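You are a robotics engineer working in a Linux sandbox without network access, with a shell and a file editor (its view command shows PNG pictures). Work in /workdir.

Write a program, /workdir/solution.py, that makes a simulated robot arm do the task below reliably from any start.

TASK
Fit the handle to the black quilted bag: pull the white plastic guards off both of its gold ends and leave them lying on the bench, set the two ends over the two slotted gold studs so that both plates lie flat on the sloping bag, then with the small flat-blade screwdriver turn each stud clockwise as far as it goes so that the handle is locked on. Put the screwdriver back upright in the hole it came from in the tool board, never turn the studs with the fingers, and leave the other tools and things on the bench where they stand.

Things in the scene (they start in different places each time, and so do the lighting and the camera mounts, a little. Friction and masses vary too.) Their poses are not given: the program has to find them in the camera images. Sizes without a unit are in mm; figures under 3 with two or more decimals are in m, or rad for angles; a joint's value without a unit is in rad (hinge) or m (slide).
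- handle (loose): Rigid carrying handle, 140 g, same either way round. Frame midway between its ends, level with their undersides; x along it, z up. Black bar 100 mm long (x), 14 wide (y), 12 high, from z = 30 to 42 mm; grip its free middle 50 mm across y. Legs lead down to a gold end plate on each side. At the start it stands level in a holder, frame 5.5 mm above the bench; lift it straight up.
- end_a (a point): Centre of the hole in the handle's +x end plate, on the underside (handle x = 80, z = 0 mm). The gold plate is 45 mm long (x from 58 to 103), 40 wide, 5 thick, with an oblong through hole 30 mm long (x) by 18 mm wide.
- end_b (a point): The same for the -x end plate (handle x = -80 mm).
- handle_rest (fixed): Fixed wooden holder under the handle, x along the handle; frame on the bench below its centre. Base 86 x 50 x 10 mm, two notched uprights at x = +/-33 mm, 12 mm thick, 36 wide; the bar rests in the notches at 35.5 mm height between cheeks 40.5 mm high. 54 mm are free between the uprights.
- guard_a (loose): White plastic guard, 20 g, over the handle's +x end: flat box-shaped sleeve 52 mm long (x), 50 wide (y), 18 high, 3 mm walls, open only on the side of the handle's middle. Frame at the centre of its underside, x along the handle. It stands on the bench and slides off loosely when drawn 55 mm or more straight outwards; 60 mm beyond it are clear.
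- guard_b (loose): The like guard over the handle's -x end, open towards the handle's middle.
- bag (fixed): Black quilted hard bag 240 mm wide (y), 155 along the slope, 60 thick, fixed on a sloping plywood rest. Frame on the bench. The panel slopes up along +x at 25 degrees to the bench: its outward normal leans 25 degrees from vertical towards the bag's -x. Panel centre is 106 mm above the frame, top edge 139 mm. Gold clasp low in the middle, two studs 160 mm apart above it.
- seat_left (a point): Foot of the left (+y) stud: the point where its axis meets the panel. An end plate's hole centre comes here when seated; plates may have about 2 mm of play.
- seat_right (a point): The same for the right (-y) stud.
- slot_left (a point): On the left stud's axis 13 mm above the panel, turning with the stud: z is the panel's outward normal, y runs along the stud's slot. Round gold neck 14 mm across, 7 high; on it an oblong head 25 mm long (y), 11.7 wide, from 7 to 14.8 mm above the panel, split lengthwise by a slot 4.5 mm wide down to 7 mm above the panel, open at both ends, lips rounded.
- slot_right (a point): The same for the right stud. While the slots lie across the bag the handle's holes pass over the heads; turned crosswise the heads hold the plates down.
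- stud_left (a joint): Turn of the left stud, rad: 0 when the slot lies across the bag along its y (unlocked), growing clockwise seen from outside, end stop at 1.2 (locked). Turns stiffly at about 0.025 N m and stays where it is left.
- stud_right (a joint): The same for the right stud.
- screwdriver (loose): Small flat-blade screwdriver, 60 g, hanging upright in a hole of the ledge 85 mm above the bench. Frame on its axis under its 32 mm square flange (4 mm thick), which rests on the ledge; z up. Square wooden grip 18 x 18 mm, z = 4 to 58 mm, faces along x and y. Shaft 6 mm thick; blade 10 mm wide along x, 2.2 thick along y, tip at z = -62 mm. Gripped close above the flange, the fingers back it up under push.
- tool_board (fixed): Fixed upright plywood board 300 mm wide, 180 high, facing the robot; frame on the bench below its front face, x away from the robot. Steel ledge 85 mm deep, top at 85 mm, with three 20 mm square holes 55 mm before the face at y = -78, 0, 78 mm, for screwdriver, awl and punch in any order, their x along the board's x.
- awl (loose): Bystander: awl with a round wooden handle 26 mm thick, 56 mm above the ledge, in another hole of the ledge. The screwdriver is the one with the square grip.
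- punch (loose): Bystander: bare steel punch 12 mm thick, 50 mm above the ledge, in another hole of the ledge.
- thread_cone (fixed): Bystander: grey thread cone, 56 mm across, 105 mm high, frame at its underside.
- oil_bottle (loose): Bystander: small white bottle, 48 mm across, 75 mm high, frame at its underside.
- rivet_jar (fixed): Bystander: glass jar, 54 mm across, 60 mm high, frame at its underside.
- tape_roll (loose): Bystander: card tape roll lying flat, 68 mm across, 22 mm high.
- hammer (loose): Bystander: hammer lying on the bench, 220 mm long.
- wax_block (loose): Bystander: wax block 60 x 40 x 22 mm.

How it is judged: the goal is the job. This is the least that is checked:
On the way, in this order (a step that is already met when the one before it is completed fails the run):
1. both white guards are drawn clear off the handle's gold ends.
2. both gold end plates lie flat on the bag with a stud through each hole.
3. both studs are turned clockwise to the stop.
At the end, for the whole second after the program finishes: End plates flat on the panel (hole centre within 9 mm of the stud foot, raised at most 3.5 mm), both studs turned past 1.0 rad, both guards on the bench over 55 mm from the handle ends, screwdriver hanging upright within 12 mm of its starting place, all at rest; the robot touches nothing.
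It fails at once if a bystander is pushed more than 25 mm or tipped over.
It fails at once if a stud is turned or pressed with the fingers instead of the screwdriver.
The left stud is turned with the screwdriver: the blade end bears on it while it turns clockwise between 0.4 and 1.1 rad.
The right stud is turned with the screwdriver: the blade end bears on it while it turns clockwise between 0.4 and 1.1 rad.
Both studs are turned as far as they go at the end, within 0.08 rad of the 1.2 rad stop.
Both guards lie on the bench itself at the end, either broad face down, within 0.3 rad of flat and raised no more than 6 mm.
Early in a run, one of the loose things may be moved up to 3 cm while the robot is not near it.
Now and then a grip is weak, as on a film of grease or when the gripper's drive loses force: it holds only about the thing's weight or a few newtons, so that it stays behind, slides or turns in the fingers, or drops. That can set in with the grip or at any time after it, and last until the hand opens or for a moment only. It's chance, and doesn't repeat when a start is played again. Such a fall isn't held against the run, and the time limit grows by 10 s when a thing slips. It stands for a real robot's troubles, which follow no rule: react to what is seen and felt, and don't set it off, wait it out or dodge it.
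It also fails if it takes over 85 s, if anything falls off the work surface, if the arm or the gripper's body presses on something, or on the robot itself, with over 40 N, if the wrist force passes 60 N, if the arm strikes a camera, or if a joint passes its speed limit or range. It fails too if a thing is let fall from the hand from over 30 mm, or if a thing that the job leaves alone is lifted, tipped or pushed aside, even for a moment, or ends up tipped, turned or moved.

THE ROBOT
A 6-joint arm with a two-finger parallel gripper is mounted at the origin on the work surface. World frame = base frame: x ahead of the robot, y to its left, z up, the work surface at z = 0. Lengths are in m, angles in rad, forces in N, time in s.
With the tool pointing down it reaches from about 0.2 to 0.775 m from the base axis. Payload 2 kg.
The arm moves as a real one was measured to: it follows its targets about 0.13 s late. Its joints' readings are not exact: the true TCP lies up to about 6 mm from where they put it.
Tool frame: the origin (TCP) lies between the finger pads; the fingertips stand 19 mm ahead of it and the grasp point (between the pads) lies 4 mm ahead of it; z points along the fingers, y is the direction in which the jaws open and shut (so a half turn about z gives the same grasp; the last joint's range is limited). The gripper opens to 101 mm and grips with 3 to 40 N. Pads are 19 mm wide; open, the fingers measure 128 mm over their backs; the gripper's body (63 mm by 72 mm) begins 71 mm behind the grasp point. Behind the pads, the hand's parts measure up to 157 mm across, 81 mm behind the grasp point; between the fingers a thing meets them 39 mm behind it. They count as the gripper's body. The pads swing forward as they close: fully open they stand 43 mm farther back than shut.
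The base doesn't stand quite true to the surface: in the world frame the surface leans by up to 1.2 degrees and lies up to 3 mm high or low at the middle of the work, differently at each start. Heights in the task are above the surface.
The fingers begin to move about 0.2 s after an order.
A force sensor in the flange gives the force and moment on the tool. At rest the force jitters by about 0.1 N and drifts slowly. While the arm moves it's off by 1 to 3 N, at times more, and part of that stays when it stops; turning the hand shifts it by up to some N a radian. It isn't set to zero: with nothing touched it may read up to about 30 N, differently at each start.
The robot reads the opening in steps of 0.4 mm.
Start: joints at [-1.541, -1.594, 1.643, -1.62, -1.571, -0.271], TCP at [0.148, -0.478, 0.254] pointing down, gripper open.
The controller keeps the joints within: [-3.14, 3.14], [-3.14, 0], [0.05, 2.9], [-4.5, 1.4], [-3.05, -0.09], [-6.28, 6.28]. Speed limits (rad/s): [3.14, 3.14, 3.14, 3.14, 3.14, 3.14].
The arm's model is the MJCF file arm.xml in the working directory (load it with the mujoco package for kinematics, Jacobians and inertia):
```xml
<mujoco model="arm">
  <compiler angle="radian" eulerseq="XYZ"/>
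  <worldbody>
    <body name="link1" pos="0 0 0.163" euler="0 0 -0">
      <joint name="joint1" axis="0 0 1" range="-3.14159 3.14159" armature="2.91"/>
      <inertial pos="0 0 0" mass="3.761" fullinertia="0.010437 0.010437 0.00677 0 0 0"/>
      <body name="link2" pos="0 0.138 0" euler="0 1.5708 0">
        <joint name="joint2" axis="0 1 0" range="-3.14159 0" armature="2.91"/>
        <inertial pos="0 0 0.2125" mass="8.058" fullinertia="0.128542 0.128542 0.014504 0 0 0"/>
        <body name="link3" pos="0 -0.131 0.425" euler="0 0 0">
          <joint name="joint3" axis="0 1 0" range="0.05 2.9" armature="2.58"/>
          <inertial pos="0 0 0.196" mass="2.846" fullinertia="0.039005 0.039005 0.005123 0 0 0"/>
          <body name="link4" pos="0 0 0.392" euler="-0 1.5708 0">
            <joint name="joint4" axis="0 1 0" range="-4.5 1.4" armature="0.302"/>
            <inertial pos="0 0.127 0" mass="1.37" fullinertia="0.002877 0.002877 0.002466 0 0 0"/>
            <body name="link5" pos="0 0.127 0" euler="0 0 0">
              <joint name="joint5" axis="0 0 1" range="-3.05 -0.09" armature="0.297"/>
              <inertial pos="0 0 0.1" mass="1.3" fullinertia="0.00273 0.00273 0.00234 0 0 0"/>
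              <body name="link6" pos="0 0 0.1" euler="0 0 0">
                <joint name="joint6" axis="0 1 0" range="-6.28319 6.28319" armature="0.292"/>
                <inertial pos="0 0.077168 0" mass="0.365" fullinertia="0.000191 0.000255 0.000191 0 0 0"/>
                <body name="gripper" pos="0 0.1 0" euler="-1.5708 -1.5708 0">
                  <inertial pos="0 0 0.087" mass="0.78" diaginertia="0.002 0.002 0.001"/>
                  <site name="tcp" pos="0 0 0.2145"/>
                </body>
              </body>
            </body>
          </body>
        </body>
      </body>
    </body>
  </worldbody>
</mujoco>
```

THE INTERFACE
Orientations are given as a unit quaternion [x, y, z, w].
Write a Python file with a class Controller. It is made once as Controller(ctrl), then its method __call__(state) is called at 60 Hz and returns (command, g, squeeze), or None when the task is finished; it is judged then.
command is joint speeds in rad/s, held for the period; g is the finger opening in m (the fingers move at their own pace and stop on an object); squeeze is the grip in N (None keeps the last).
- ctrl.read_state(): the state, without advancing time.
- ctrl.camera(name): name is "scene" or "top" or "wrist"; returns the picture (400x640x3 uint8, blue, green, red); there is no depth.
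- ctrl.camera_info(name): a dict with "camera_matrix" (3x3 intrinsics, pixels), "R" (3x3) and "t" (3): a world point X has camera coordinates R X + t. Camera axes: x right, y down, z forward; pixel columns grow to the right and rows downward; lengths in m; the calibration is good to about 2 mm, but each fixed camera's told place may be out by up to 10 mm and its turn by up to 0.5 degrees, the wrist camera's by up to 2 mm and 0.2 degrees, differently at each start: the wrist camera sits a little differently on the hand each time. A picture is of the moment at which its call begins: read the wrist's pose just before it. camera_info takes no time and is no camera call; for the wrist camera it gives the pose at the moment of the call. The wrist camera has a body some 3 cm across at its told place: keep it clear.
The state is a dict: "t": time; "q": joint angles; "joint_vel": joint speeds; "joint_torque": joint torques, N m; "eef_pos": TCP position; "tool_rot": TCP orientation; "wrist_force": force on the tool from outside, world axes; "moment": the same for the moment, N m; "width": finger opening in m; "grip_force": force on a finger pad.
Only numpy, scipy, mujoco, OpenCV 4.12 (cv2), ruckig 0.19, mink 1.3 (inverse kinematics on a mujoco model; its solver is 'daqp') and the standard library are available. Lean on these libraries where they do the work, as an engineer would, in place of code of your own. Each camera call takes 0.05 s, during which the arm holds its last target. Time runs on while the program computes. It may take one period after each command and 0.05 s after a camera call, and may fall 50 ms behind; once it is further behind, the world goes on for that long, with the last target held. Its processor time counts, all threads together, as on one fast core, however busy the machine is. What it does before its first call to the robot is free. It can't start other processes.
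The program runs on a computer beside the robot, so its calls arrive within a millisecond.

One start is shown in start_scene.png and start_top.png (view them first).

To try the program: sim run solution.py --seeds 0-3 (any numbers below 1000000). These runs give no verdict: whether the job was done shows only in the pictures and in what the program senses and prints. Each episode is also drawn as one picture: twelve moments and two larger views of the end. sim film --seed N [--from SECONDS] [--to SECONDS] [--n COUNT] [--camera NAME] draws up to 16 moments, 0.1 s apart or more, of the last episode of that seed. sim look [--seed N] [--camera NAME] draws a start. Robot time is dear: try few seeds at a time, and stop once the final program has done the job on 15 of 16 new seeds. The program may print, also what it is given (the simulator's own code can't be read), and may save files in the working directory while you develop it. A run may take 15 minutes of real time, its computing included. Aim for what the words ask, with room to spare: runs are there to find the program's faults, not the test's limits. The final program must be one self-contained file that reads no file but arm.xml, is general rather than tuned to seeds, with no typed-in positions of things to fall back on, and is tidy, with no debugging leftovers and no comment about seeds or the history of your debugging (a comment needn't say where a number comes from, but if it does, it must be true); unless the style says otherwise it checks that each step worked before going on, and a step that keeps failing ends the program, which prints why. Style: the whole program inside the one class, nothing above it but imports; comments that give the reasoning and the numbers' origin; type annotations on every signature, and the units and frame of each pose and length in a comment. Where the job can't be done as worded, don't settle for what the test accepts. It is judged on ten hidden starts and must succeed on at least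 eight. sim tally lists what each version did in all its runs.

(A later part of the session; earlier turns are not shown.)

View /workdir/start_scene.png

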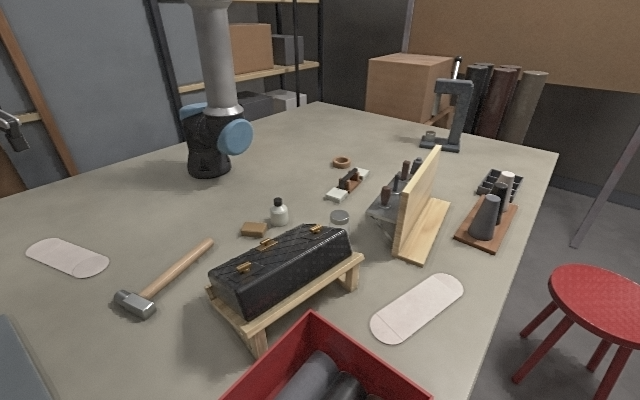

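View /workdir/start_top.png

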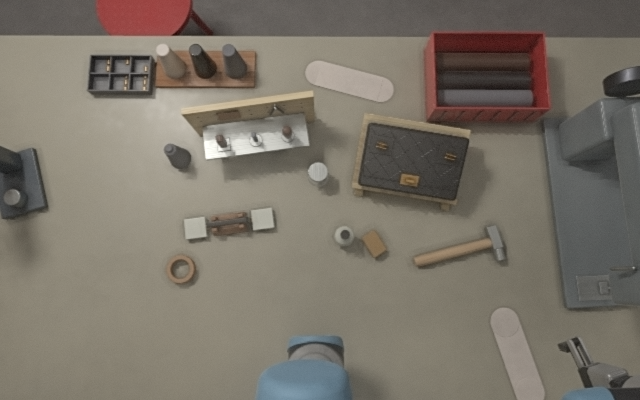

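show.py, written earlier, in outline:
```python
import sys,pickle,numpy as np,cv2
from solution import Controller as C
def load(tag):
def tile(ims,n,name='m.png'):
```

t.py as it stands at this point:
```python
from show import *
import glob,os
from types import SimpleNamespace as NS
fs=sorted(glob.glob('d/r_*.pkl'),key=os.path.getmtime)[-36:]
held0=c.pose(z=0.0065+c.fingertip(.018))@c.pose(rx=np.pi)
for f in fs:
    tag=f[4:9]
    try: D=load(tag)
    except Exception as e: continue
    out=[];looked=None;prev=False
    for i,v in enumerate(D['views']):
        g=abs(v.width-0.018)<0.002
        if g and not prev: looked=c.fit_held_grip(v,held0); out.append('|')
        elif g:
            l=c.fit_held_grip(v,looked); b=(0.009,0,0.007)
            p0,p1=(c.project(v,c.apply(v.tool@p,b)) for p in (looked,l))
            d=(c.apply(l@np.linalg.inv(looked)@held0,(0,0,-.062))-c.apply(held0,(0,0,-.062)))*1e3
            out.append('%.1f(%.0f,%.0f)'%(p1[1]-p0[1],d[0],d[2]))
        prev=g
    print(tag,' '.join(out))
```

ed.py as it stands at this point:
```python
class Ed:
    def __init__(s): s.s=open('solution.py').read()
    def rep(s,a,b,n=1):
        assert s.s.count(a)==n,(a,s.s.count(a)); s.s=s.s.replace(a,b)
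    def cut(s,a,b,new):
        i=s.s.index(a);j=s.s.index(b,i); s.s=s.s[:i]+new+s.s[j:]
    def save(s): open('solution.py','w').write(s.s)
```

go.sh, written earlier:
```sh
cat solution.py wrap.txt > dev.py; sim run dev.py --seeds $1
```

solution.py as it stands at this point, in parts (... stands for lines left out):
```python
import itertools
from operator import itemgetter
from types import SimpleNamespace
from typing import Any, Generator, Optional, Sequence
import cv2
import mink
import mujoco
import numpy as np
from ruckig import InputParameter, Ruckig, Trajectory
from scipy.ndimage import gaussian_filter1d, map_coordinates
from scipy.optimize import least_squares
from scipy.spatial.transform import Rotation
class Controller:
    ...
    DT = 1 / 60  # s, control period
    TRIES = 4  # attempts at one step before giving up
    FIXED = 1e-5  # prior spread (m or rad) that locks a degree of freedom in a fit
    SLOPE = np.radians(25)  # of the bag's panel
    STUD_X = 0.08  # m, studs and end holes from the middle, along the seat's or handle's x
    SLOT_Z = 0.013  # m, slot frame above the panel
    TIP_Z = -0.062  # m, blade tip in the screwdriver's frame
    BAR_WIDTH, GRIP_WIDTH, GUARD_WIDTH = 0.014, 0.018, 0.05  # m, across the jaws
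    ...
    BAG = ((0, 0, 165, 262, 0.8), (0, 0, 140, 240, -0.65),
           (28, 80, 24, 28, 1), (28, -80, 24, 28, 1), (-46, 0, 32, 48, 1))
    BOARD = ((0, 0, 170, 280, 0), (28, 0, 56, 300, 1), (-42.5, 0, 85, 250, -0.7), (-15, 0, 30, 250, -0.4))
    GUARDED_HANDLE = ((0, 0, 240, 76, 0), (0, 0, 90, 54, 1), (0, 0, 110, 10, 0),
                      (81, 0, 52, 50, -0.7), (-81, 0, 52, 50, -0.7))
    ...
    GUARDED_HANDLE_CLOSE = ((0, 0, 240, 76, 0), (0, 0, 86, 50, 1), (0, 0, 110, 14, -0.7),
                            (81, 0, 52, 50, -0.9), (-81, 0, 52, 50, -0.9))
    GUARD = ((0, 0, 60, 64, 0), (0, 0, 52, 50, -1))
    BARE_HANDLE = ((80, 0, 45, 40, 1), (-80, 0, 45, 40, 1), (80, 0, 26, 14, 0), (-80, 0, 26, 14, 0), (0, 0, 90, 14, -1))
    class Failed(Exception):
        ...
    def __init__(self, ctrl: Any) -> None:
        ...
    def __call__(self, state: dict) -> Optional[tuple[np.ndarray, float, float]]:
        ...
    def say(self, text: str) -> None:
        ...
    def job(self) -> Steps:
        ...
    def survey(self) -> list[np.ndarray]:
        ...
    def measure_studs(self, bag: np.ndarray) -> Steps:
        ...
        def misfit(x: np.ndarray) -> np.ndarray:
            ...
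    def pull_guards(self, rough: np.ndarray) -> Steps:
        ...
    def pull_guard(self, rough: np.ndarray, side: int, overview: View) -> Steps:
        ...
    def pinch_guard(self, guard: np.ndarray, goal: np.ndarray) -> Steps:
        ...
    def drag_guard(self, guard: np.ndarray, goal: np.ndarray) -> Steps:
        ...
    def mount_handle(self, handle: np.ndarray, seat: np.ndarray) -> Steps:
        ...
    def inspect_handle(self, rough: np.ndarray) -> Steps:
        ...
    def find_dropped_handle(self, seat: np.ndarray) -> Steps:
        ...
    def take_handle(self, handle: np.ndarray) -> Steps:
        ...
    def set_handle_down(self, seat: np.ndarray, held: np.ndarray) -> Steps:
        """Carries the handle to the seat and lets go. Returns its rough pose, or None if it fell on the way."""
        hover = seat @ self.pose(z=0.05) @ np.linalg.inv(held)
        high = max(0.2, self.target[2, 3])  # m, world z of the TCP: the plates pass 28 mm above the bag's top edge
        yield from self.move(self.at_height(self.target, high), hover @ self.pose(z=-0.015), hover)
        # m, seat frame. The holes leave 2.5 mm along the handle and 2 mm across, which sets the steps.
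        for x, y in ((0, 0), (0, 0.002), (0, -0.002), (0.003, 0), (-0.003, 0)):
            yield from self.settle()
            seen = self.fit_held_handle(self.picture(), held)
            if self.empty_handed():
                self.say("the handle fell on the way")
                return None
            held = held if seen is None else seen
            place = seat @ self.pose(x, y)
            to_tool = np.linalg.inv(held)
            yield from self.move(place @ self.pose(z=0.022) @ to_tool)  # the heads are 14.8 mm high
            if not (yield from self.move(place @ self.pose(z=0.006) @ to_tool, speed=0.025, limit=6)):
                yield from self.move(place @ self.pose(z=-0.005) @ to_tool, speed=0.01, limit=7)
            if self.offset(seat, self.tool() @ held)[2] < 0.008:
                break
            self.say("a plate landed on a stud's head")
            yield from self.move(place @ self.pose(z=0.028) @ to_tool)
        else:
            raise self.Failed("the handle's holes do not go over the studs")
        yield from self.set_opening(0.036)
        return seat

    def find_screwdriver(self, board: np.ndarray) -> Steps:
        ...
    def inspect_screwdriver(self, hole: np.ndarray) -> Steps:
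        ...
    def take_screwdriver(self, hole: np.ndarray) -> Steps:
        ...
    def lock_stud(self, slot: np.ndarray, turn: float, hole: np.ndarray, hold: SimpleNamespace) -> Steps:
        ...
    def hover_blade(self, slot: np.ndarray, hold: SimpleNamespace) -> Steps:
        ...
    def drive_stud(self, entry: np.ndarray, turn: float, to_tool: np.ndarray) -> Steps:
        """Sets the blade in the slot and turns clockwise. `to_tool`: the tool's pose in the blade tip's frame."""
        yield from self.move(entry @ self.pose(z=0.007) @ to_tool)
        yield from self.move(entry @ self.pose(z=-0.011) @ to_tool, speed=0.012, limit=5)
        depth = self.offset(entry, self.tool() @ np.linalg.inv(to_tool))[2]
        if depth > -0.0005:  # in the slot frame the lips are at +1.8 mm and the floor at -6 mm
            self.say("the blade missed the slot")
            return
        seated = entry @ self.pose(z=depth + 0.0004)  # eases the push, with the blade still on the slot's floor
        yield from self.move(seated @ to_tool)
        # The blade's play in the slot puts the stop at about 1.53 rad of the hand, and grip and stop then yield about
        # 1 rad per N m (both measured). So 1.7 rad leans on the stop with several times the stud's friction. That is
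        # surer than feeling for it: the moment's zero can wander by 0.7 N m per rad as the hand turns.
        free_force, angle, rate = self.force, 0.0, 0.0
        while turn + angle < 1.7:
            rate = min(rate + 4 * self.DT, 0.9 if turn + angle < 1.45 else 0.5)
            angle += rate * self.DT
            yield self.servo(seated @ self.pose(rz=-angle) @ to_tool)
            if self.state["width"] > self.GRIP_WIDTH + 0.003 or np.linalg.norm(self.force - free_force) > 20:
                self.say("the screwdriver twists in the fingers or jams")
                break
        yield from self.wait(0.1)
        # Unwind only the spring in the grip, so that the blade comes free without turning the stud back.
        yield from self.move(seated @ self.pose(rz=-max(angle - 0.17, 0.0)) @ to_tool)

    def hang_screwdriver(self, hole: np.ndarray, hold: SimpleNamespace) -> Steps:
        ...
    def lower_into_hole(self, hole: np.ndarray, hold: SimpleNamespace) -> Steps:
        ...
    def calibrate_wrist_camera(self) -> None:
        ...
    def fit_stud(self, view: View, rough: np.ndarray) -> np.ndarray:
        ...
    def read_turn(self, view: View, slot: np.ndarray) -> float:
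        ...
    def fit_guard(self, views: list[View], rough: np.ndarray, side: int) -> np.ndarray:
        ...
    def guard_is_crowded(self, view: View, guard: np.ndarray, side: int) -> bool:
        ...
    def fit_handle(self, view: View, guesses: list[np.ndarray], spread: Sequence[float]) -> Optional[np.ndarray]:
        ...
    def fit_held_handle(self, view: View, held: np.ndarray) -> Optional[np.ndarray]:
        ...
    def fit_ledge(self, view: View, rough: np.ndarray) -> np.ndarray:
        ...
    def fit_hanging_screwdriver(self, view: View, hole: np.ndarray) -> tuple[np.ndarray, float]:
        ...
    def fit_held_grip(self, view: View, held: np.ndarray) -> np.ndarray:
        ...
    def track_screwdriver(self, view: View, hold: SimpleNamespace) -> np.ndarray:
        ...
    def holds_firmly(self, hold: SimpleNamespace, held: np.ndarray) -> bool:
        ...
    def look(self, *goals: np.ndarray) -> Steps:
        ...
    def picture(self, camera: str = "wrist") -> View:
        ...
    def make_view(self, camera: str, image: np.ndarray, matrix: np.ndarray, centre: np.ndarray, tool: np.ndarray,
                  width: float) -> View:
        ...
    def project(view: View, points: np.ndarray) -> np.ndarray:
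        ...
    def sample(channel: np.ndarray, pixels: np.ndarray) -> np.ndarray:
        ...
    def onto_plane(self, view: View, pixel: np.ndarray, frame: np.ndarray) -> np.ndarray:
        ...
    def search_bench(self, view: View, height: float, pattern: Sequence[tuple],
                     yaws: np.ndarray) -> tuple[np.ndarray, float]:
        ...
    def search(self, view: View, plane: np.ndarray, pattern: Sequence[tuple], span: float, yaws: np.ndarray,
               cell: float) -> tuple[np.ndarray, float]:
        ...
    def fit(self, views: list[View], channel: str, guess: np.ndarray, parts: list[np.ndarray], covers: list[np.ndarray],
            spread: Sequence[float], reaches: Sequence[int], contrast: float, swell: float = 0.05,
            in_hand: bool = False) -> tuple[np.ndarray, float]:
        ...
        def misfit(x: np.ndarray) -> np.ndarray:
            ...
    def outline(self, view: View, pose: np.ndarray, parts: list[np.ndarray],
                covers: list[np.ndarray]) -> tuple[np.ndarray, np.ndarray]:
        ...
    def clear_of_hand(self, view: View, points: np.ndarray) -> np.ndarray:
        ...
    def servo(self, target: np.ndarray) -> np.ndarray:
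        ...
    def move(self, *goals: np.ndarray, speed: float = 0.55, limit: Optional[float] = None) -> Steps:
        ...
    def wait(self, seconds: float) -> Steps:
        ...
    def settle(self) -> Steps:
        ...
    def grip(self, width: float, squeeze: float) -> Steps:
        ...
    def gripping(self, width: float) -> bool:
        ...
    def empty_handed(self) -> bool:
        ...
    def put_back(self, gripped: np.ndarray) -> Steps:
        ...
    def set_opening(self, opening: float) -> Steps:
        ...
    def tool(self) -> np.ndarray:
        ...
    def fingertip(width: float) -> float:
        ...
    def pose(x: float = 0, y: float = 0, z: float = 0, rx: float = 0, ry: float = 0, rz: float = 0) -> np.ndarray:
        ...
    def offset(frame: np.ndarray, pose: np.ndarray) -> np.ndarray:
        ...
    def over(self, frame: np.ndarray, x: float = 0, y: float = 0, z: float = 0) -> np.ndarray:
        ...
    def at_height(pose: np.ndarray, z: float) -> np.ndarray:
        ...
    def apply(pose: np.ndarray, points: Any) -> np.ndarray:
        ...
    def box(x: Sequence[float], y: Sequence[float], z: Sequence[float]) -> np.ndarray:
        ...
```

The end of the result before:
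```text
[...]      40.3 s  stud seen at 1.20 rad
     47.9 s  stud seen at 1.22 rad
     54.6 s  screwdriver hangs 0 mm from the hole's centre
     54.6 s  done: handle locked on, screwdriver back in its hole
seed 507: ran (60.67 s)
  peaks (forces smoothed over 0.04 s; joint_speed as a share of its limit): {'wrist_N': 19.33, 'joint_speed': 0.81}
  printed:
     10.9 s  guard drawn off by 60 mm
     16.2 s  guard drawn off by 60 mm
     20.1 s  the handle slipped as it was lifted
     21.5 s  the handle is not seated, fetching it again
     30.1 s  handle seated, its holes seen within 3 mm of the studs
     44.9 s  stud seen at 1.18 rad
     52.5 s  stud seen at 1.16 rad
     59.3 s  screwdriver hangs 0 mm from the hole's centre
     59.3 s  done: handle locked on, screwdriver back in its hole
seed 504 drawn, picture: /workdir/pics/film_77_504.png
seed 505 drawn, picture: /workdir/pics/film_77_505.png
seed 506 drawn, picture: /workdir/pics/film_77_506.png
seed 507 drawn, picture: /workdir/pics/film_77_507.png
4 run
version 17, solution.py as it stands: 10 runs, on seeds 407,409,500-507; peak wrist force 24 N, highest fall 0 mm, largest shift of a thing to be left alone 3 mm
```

```bash
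cd /workdir && sim run solution.py --seeds 508-511; sim tally | tail -1;  sim run solution.py --seeds 512-515; sim tally | tail -1
```

```text
seed 508: ran (56.47 s)
  peaks (forces smoothed over 0.04 s; joint_speed as a share of its limit): {'wrist_N': 13.2, 'joint_speed': 0.75}
  printed:
     11.0 s  guard drawn off by 60 mm
     16.3 s  guard drawn off by 60 mm
     26.2 s  handle seated, its holes seen within 2 mm of the studs
     40.7 s  stud seen at 1.20 rad
     48.4 s  stud seen at 1.20 rad
     55.1 s  screwdriver hangs 0 mm from the hole's centre
     55.1 s  done: handle locked on, screwdriver back in its hole
seed 509: ran (55.92 s)
  peaks (forces smoothed over 0.04 s; joint_speed as a share of its limit): {'wrist_N': 13.44, 'joint_speed': 0.82}
  printed:
     10.8 s  guard drawn off by 60 mm
     16.1 s  guard drawn off by 60 mm
     25.7 s  handle seated, its holes seen within 2 mm of the studs
     40.3 s  stud seen at 1.20 rad
     47.9 s  stud seen at 1.20 rad
     54.6 s  screwdriver hangs 1 mm from the hole's centre
     54.6 s  done: handle locked on, screwdriver back in its hole
seed 510: ran (58.13 s)
  peaks (forces smoothed over 0.04 s; joint_speed as a share of its limit): {'wrist_N': 12.08, 'joint_speed': 0.77}
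  printed:
     10.9 s  guard drawn off by 64 mm
     12.1 s  no room for a finger beside the guard, drawing it by its top
     18.0 s  guard drawn off by 60 mm
     27.5 s  handle seated, its holes seen within 2 mm of the studs
     42.4 s  stud seen at 1.20 rad
     50.0 s  stud seen at 1.20 rad
     56.8 s  screwdriver hangs 1 mm from the hole's centre
     56.8 s  done: handle locked on, screwdriver back in its hole
seed 511: ran (56.75 s)
  peaks (forces smoothed over 0.04 s; joint_speed as a share of its limit): {'wrist_N': 12.08, 'joint_speed': 0.81}
  printed:
     10.9 s  guard drawn off by 65 mm
     16.2 s  guard drawn off by 60 mm
     26.0 s  handle seated, its holes seen within 2 mm of the studs
     40.9 s  stud seen at 1.20 rad
     48.6 s  stud seen at 1.20 rad
     55.4 s  screwdriver hangs 1 mm from the hole's centre
     55.4 s  done: handle locked on, screwdriver back in its hole
seed 508 drawn, picture: /workdir/pics/film_81_508.png
seed 509 drawn, picture: /workdir/pics/film_81_509.png
seed 510 drawn, picture: /workdir/pics/film_81_510.png
seed 511 drawn, picture: /workdir/pics/film_81_511.png
4 run
version 17, solution.py as it stands: 14 runs, on seeds 407,409,500-511; peak wrist force 24 N, highest fall 0 mm, largest shift of a thing to be left alone 5 mm
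seed 512: ran (56.31 s, 0.42 s of it while the program computed)
  peaks (forces smoothed over 0.04 s; joint_speed as a share of its limit): {'wrist_N': 13.25, 'joint_speed': 0.82}
  printed:
     10.8 s  guard drawn off by 60 mm
     16.2 s  guard drawn off by 60 mm
     26.1 s  handle seated, its holes seen within 2 mm of the studs
     40.9 s  stud seen at 1.20 rad
     48.3 s  stud seen at 1.20 rad
     55.0 s  screwdriver hangs 0 mm from the hole's centre
     55.0 s  done: handle locked on, screwdriver back in its hole
seed 513: ran (51.42 s, 0.57 s of it while the program computed)
  peaks (forces smoothed over 0.04 s; joint_speed as a share of its limit): {'wrist_N': 15.71, 'joint_speed': 0.81}
  printed:
     10.9 s  guard drawn off by 60 mm
     16.2 s  guard drawn off by 60 mm
     25.6 s  handle seated, its holes seen within 4 mm of the studs
     37.0 s  the blade missed the slot
     37.7 s  stud seen at 0.10 rad
     39.8 s  the blade missed the slot
     40.4 s  stud seen at 0.10 rad
     42.4 s  the blade missed the slot
     43.1 s  stud seen at 0.10 rad
     45.2 s  the blade missed the slot
     45.8 s  stud seen at 0.10 rad
     47.3 s  the blade missed the slot
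     47.9 s  stud seen at 0.14 rad
     49.4 s  the blade missed the slot
     50.1 s  stud seen at 0.12 rad
     50.1 s  giving up: a stud does not turn to its stop
seed 514: ran (56.98 s)
  peaks (forces smoothed over 0.04 s; joint_speed as a share of its limit): {'wrist_N': 13.92, 'joint_speed': 0.73}
  printed:
     10.9 s  guard drawn off by 60 mm
     16.2 s  guard drawn off by 60 mm
     26.1 s  handle seated, its holes seen within 3 mm of the studs
     41.3 s  stud seen at 1.18 rad
     49.1 s  stud seen at 1.18 rad
     55.6 s  screwdriver hangs 0 mm from the hole's centre
     55.6 s  done: handle locked on, screwdriver back in its hole
seed 515: ran (56.75 s)
  peaks (forces smoothed over 0.04 s; joint_speed as a share of its limit): {'wrist_N': 11.64, 'joint_speed': 0.74}
  printed:
     10.9 s  guard drawn off by 60 mm
     16.2 s  guard drawn off by 60 mm
     26.0 s  handle seated, its holes seen within 2 mm of the studs
     41.2 s  stud seen at 1.20 rad
     48.9 s  stud seen at 1.18 rad
     55.4 s  screwdriver hangs 1 mm from the hole's centre
     55.4 s  done: handle locked on, screwdriver back in its hole
seed 512 drawn, picture: /workdir/pics/film_85_512.png
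seed 513 drawn, picture: /workdir/pics/film_85_513.png
seed 514 drawn, picture: /workdir/pics/film_85_514.png
seed 515 drawn, picture: /workdir/pics/film_85_515.png
4 run
version 17, solution.py as it stands: 18 runs, on seeds 407,409,500-515; peak wrist force 24 N, highest fall 0 mm, largest shift of a thing to be left alone 430 mm
```

View /workdir/pics/film_85_513.png

```bash
cd /workdir && sim film --seed 513 --from 27 --to 34 --n 12 --camera wrist
```

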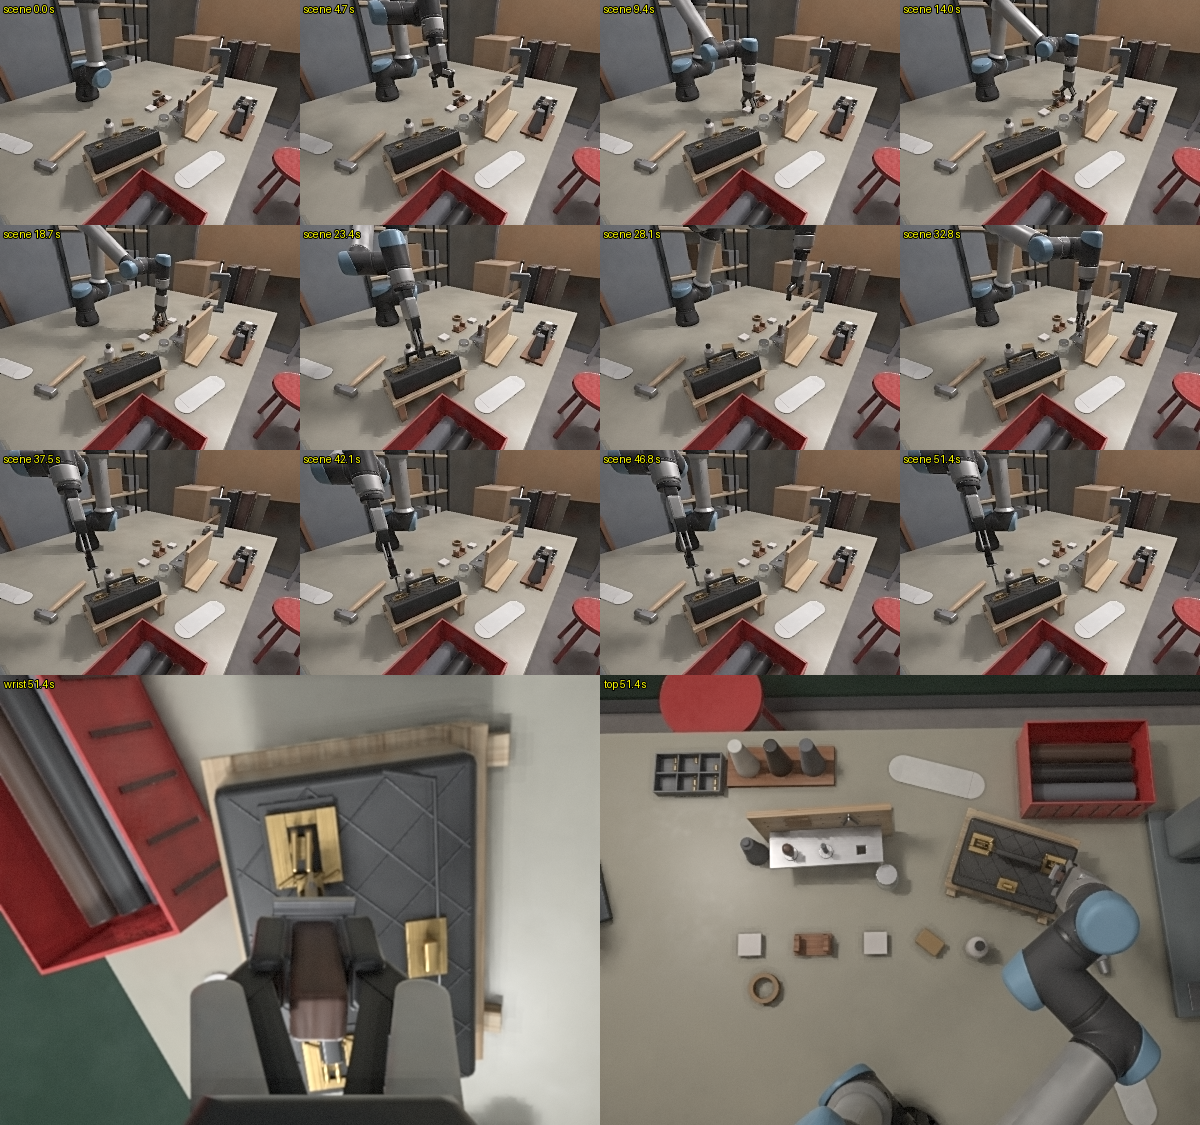

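```text
picture: /workdir/pics/part_9_513.png
```

```bash
cd /workdir && bash go.sh 513
```

```text
seed 513: ran (51.27 s, 0.48 s of it while the program computed)
  peaks (forces smoothed over 0.04 s; joint_speed as a share of its limit): {'wrist_N': 15.74, 'joint_speed': 0.81}
  printed:
    crowded False
     10.9 s  guard drawn off by 60 mm
    crowded False
     16.2 s  guard drawn off by 60 mm
     25.6 s  handle seated, its holes seen within 4 mm of the studs
     36.9 s  the blade missed the slot
     37.6 s  stud seen at 0.10 rad
     39.6 s  the blade missed the slot
     40.3 s  stud seen at 0.10 rad
     42.3 s  the blade missed the slot
     43.0 s  stud seen at 0.10 rad
     45.0 s  the blade missed the slot
     45.7 s  stud seen at 0.10 rad
     47.2 s  the blade missed the slot
     47.8 s  stud seen at 0.12 rad
     49.3 s  the blade missed the slot
     49.9 s  stud seen at 0.12 rad
     49.9 s  giving up: a stud does not turn to its stop
    tag 92354 da0:0.80 wa2:0.85 wa2:0.90 wa3:0.69 wa3:0.69 wa4:0.84 wa5:0.94 wh7:1.00 wh8:0.97 wh9:0.68 wh10:0.97 go11:0.93 go12:1.00 go13:1.00 go14:0.99 st15:0.82 st15:0.80 st15:0.82 st15:0.46 st15:0.82 st15:0.81 st15:0.44 st15:0.82 st15:0.46 st15:0.28 st15:0.49 st15:0.42 st15:0.20 st15:0.28 st15:0.25 st15:0.12 st15:0.42 st15:0.49 st15:0.42 st15:0.20 st15:0.08 st15:0.15 st15:0.07 st15:0.44 st15:0.07 br15:0.20 br15:0.00 br15:0.93 br16:0.23 br17:0.82 br18:0.86
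    [(20, [0.0, 0.0, 0.0]), (21, [0.0, 0.0, 0.0]), (23, [0.0, 0.0, 0.0]), (25, [0.0, 0.0, 0.0]), (27, [0.0, 0.0, 0.0]), (29, [0.0, 0.0, 0.0]), (31, [0.0, 0.0, 0.0])]
seed 513 drawn, picture: /workdir/pics/film_86_513.png
1 run
```

```bash
cd /workdir && python show.py 92354 && python - <<'E'
from show import *
D=load('92354'); plot(D,33,50)
ims=[]
for i in [2,3,4,5,14,18,19,21,22,27,29,31]:
    im=D['V'][i]['image'].copy()
    for f in D['F']:
        if i in f['views'] and 0:
            pass
    im=cv2.resize(im[20:300,200:440],None,fx=2,fy=2,interpolation=cv2.INTER_CUBIC); cv2.putText(im,str(i),(3,20),0,.7,(0,255,255),2); ims.append(im)
tile(ims,4,'m2.png')
E
```

View /workdir/m2.png

View /workdir/p.png

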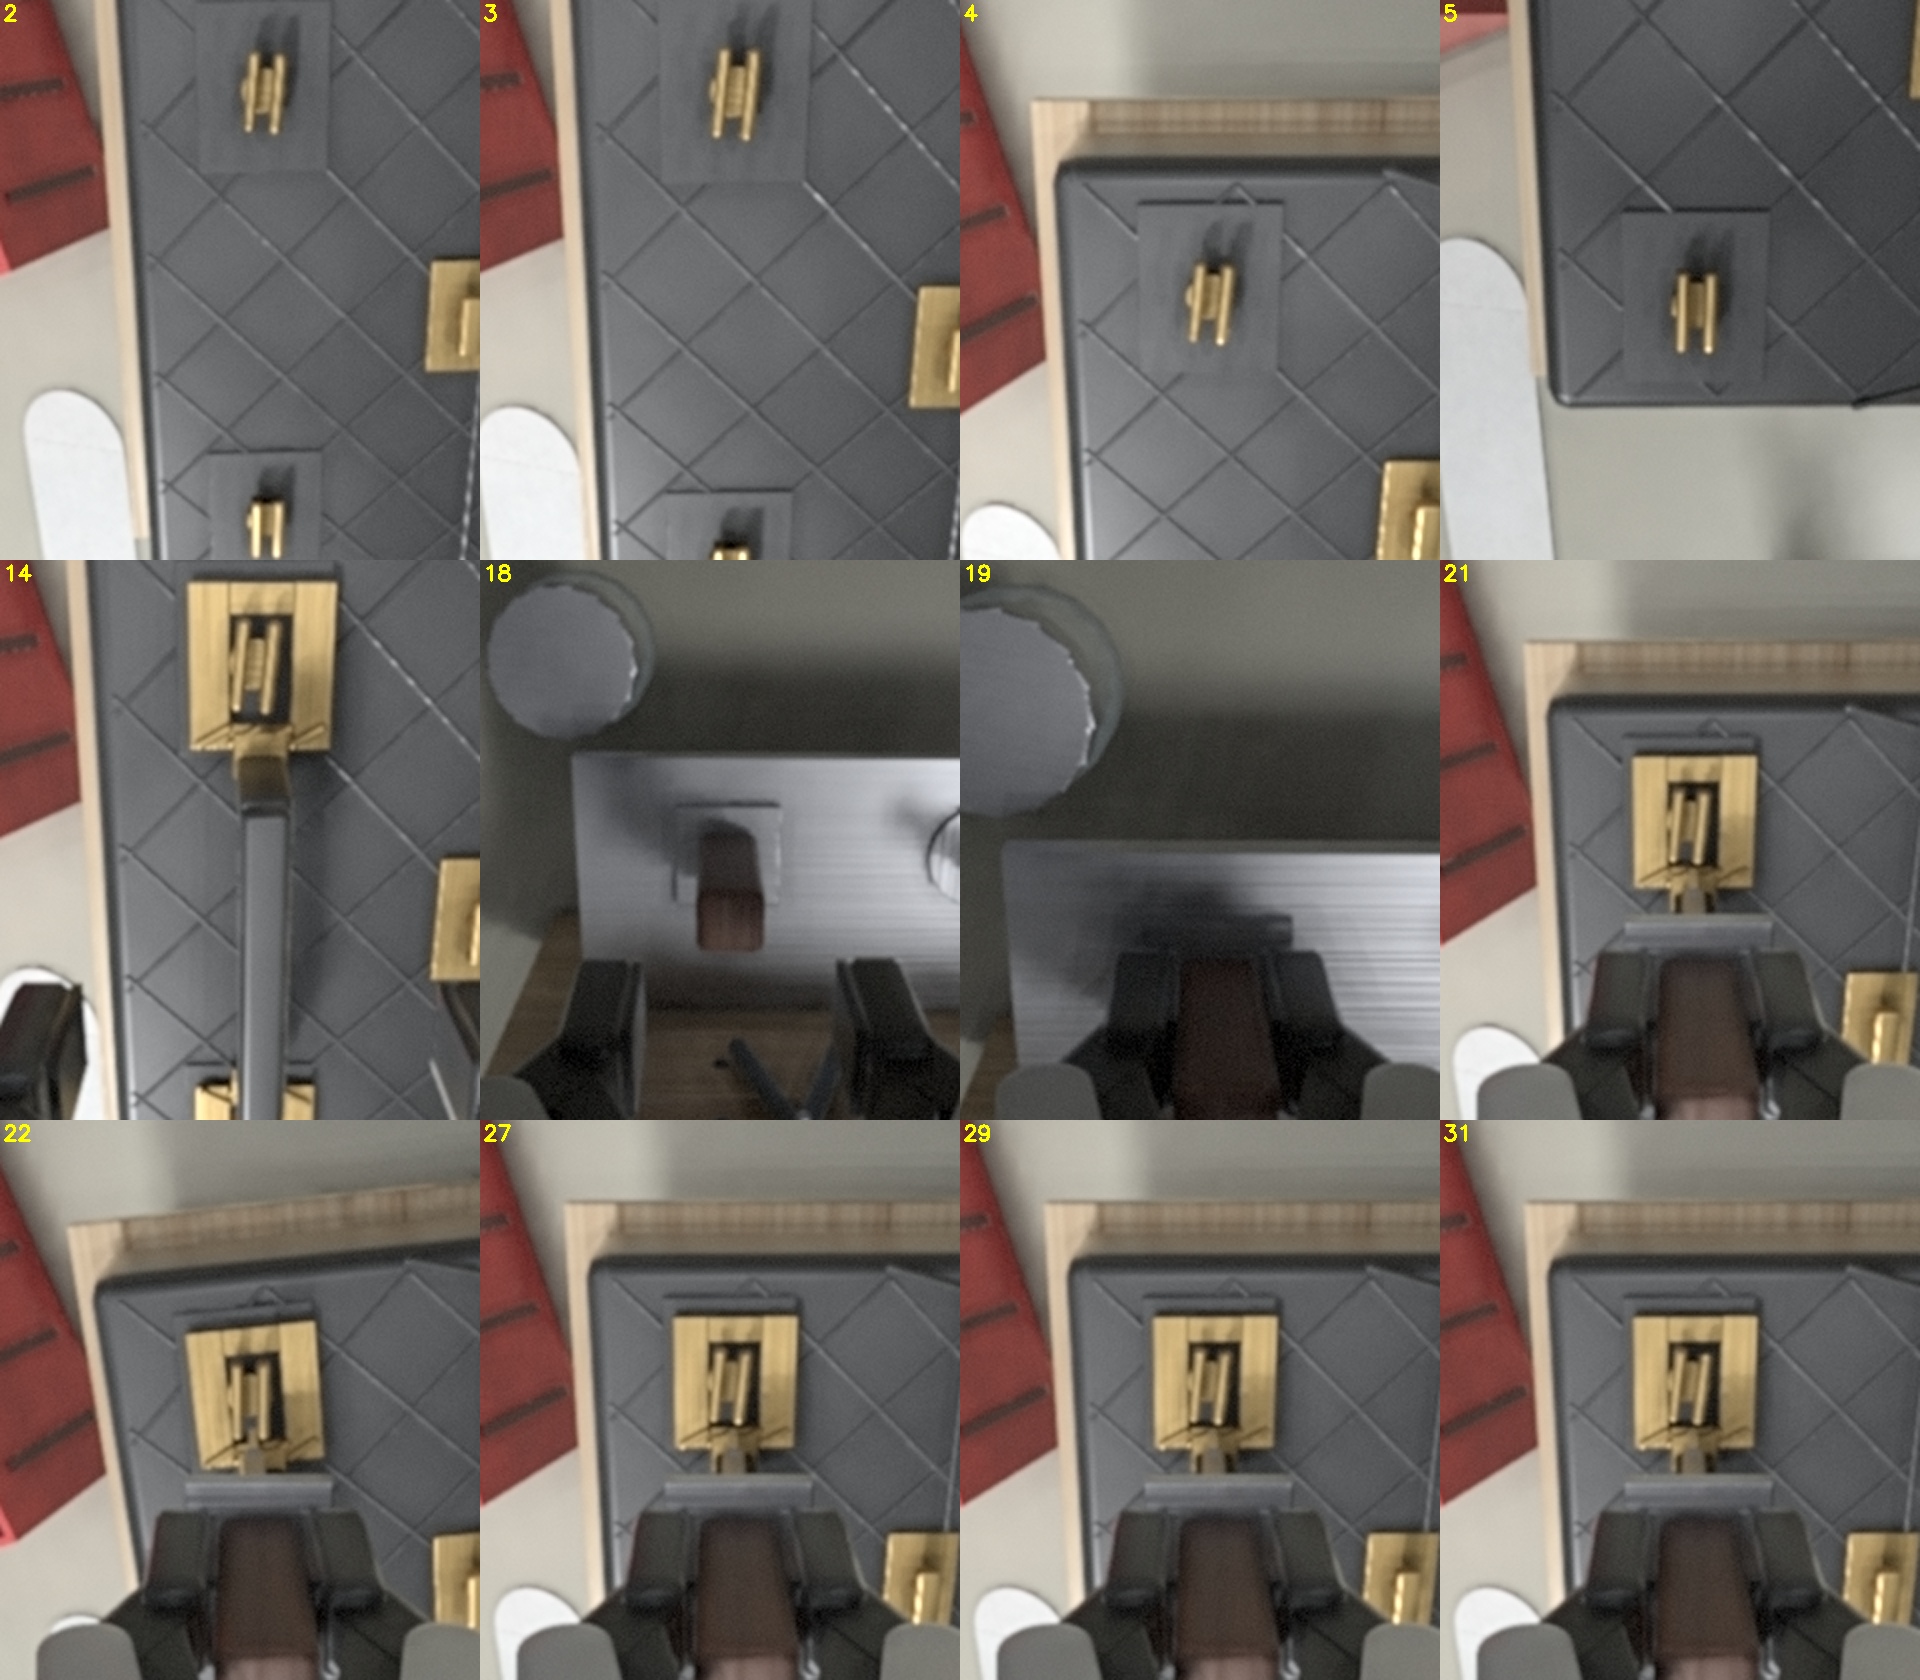

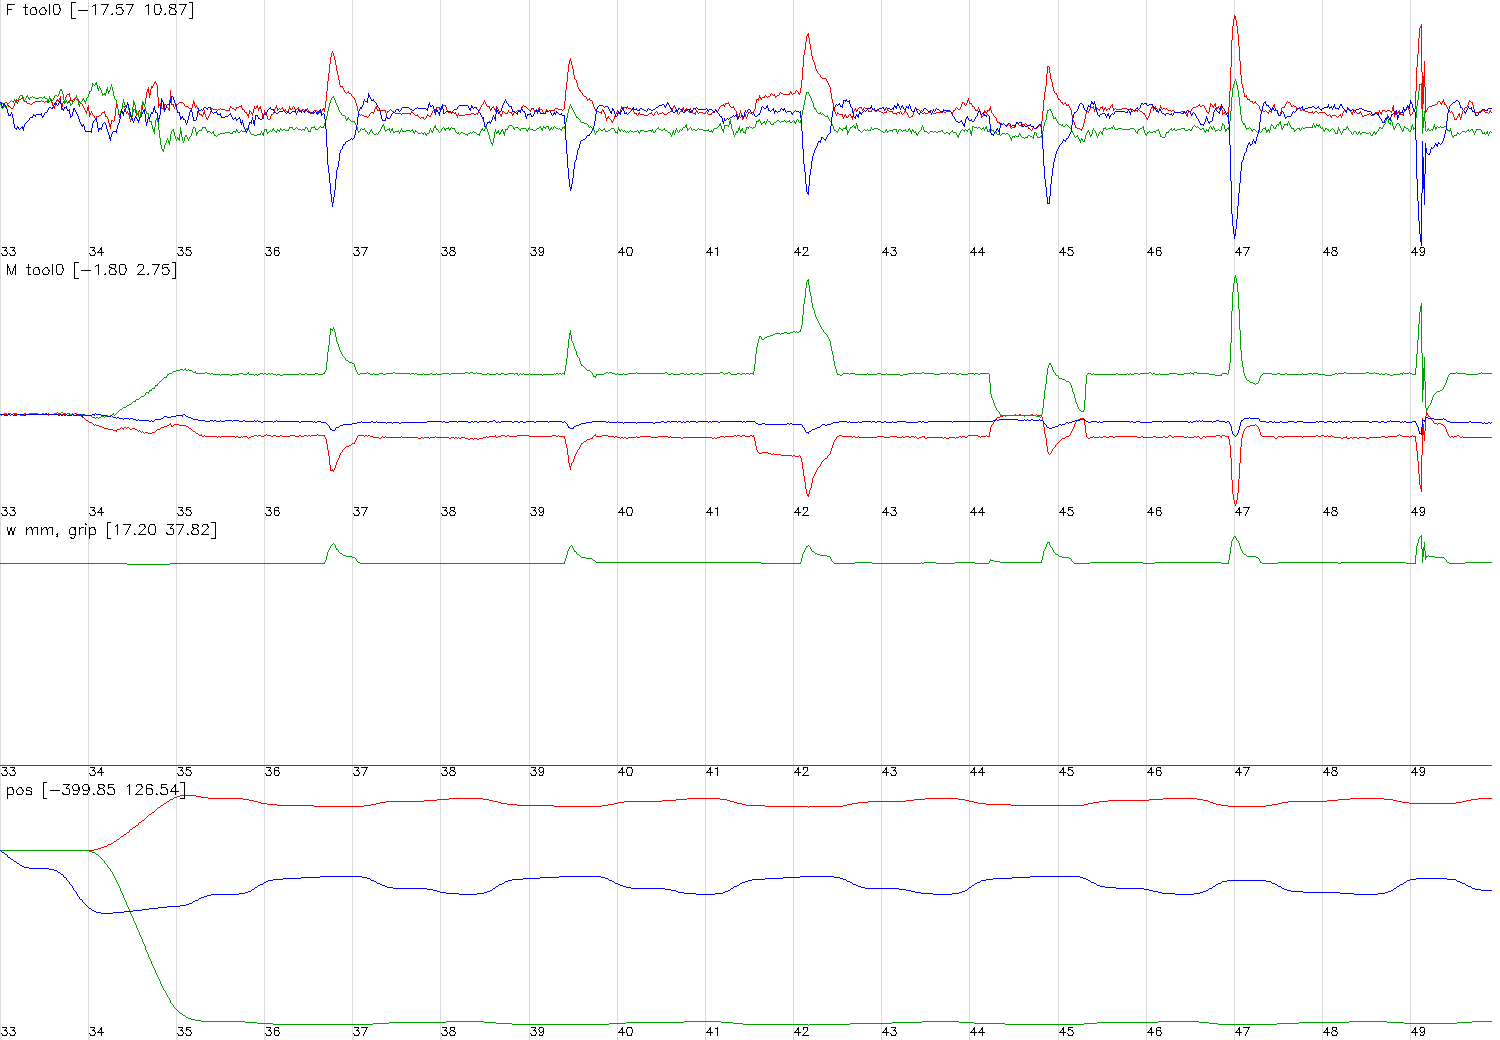

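```bash
cd /workdir && cat > t.py <<'E'
from show import *
import glob,os
from scipy.spatial.transform import Rotation as Ro
fs=sorted(glob.glob('d/r_*.pkl'),key=os.path.getmtime)[-30:]
def T(st):
    p=c.pose(*st['eef_pos']);p[:3,:3]=Ro.from_quat(st['tool_rot']).as_matrix();return p
for f in fs:
    tag=f[4:9]; D=pickle.load(open(f,'rb')); S=D['S']; V=D['V']
    if len(V)<22: continue
    # hover views: tilted, width 18
    n=V[4]['tool'][:3,2]
    hov=[v for v in V if abs(v['width']-.018)<.002 and v['tool'][:3,2]@n>.999 and v['tool'][:3,0]@V[4]['tool'][:3,0]>.9995]
    out=[]
    for h in hov:
        ss=[s for s in S if h['t']<s[0]['t']<h['t']+2.2]
        out.append(45-max((s[0]['eef_pos']-h['tool'][:3,3])@n for s in ss)*1e3)
    hv=[v for v in V if abs(v['width']-.014)<.002 and v['tool'][:3,2]@n>.999]
    hd=50-max((s[0]['eef_pos']-hv[0]['tool'][:3,3])@n for s in S if hv[0]['t']<s[0]['t']<hv[0]['t']+3)*1e3 if hv else 0
    led=[x for x in D['F'] if x['ch']=='steel']; b=max(led,key=lambda x:x['q'])
    print(tag,'handle %.1f'%hd,'blade',np.round(out,1),'ledge z %.1f q %.2f'%(b['pose'][2,3]*1e3,b['q']), ' '.join('%.2f'%x['q'] for x in D['F'][:7]))
E
python t.py
```

```text
89096 handle 28.8 blade [31.9 45. ] ledge z 79.4 q 1.00 0.93 0.77 0.82 0.78 0.75 1.00 0.90
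22293 handle -0.8 blade [14.2 12.6] ledge z 82.9 q 1.00 0.92 0.72 0.83 0.70 0.75 1.00 1.00
14344 handle 1.0 blade [14.7 14.3] ledge z 82.0 q 0.97 0.79 0.80 0.82 0.76 0.81 0.92 0.99
57591 handle 1.2 blade [14.6 13.8] ledge z 82.6 q 0.97 0.92 0.78 0.82 0.80 0.77 1.00 0.94
08640 handle -0.4 blade [13.  11.3] ledge z 84.2 q 1.00 0.82 0.94 0.60 0.82 0.77 0.99 0.94
28927 handle 3.0 blade [17.7 17.4] ledge z 86.3 q 0.96 0.92 0.79 0.75 0.76 0.85 0.98 0.93
18919 handle 2.3 blade [16.8 15.3] ledge z 81.2 q 0.97 0.79 0.76 0.83 0.81 0.70 0.99 1.00
27103 handle 3.2 blade [16.8 14.4] ledge z 81.1 q 0.93 0.93 0.75 0.86 0.77 0.75 1.00 1.00
70348 handle 1.6 blade [16.7 14.9] ledge z 85.0 q 0.99 0.89 0.95 0.81 0.78 0.78 1.00 0.99
98763 handle -0.8 blade [13.8 12.9] ledge z 86.9 q 1.00 0.89 0.72 0.68 0.72 0.70 1.00 1.00
40519 handle 1.8 blade [16.5 14.5] ledge z 83.3 q 0.97 0.81 0.91 0.83 0.85 0.77 0.98 0.99
00358 handle 0.0 blade [13.2 11.1  9.7] ledge z 81.7 q 0.94 0.89 0.74 0.51 0.74 0.72 1.00 1.00
27263 handle -1.1 blade [11. 11.] ledge z 83.9 q 0.97 0.89 0.82 0.77 0.68 0.77 1.00 0.99
12800 handle -1.4 blade [13.2 12.6] ledge z 83.2 q 0.98 0.92 0.74 0.67 0.77 0.77 0.99 0.99
56636 handle 2.2 blade [13.4 12.5] ledge z 85.2 q 0.97 0.81 0.76 0.81 0.76 0.74 1.00 0.98
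54489 handle 2.1 blade [15.4 14.7] ledge z 81.7 q 1.00 0.93 0.85 0.78 0.75 0.79 1.00 1.00
55149 handle -1.1 blade [11.  10.9] ledge z 85.8 q 1.00 0.90 0.84 0.94 0.75 0.78 1.00 1.00
25259 handle 1.4 blade [13.4 11.2] ledge z 83.2 q 0.97 0.90 0.77 0.73 0.78 0.82 1.00 1.00
10231 handle -0.9 blade [13.6 12.2] ledge z 84.0 q 0.97 0.88 0.79 0.68 0.78 0.71 1.00 0.99
68240 handle 1.3 blade [15. 15.] ledge z 84.6 q 0.89 0.87 0.79 0.87 0.80 0.80 1.00 0.99
84468 handle -0.5 blade [13.5 12.4] ledge z 83.1 q 0.97 0.91 0.88 0.78 0.73 0.72 1.00 1.00
46181 handle 1.7 blade [15.  14.8] ledge z 83.0 q 0.94 0.89 0.72 0.77 0.74 0.74 1.00 1.00
11183 handle 12.3 blade [21.2 13.9 13.  14.7] ledge z 81.8 q 0.93 0.82 0.71 0.87 0.76 0.72 0.00 0.76
99551 handle 0.5 blade [13.7 12.5] ledge z 82.2 q 0.99 0.93 0.80 0.78 0.77 0.72 0.74 0.79
59210 handle -5.1 blade [-6.3 -7.9] ledge z 80.9 q 0.97 0.90 0.93 0.81 0.86 0.87 0.81 0.76
44464 handle 0.8 blade [-4.9 28.3 -5.5] ledge z 83.2 q 0.99 0.92 0.95 0.84 0.90 0.78 0.00 0.81
92354 handle 5.0 blade [0.2 0.7 0.7 0.6 8.2 8.1] ledge z 86.4 q 0.82 0.80 0.85 0.90 0.69 0.69 0.84 0.94
```

```bash
cd /workdir && cat inj.txt; python - <<'E'
from ed import Ed
e=Ed()
e.rep("""        yield from self.move(entry @ self.pose(z=0.007) @ to_tool)
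""","""        # In the slot frame the lips are at +1.8 mm and the floor at -6 mm, but the measured height can be 7 mm too low
        # or 3 mm too high. So the depth reached cannot tell floor from lips: the look after the turn finds a miss.
        yield from self.move(entry @ self.pose(z=0.011) @ to_tool)
""")
e.rep("""        if depth > -0.0005:  # in the slot frame the lips are at +1.8 mm and the floor at -6 mm
            self.say("the blade missed the slot")
            return
""","")
e.rep("""            yield from self.move(place @ self.pose(z=0.022) @ to_tool)  # the heads are 14.8 mm high
            if not (yield from self.move(place @ self.pose(z=0.006) @ to_tool, speed=0.025, limit=6)):""",
"""            # The heads are 14.8 mm high, and the panel is met from 2 mm below to 5 mm above the seat (measured).
            yield from self.move(place @ self.pose(z=0.025) @ to_tool)
            if not (yield from self.move(place @ self.pose(z=0.008) @ to_tool, speed=0.025, limit=6)):""")
e.rep("""            if self.offset(seat, self.tool() @ held)[2] < 0.008:""","""            if self.offset(seat, self.tool() @ held)[2] < 0.0095:""")
e.rep("place @ self.pose(z=0.028) @ to_tool","place @ self.pose(z=0.03) @ to_tool")
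e.save()
E
awk 'length>120{print FILENAME": "FNR}' solution.py; ls chk | head; ls *.py
```

```bash
cd /workdir && for s in 508 509 510 511; do sim film --seed $s --from 0 --to 55 --n 4 --camera top; done
```

```text
Logged=Controller
class Controller(Logged):
    def __init__(s,c):
        s.todo=dict(PLAN); s.on=None; s.t0={}
        super().__init__(c)
    def __call__(s,st):
        r=super().__call__(st)
        if r is None: return r
        kind=None
        if st['grip_force']>8 and s.opening==0: kind={0:'handle',1:'driver',2:'guard'}[int(st['width']>.0155)+int(st['width']>.03)]
        if kind in s.todo:
            s.t0.setdefault(kind,st['t']); dt,n,w=s.todo[kind]
            if st['t']>s.t0[kind]+dt: s.on=[n,w]; del s.todo[kind]; print('   inject',kind,st['t'],st['eef_pos'])
        if s.on and s.on[0]>0:
            s.on[0]-=1; return r[0],s.on[1],r[2]
        return r
306.png
400.png
401.png
402.png
403.png
404.png
405.png
406.png
407.png
408.png
an.py
an2.py
base.py
dev.py
ed.py
fit.py
probe.py
show.py
solution.py
t.py
tour.py
v1.py
z.py
```

```text
picture: /workdir/pics/part_10_508.png
picture: /workdir/pics/part_11_509.png
picture: /workdir/pics/part_12_510.png
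picture: /workdir/pics/part_13_511.png
```

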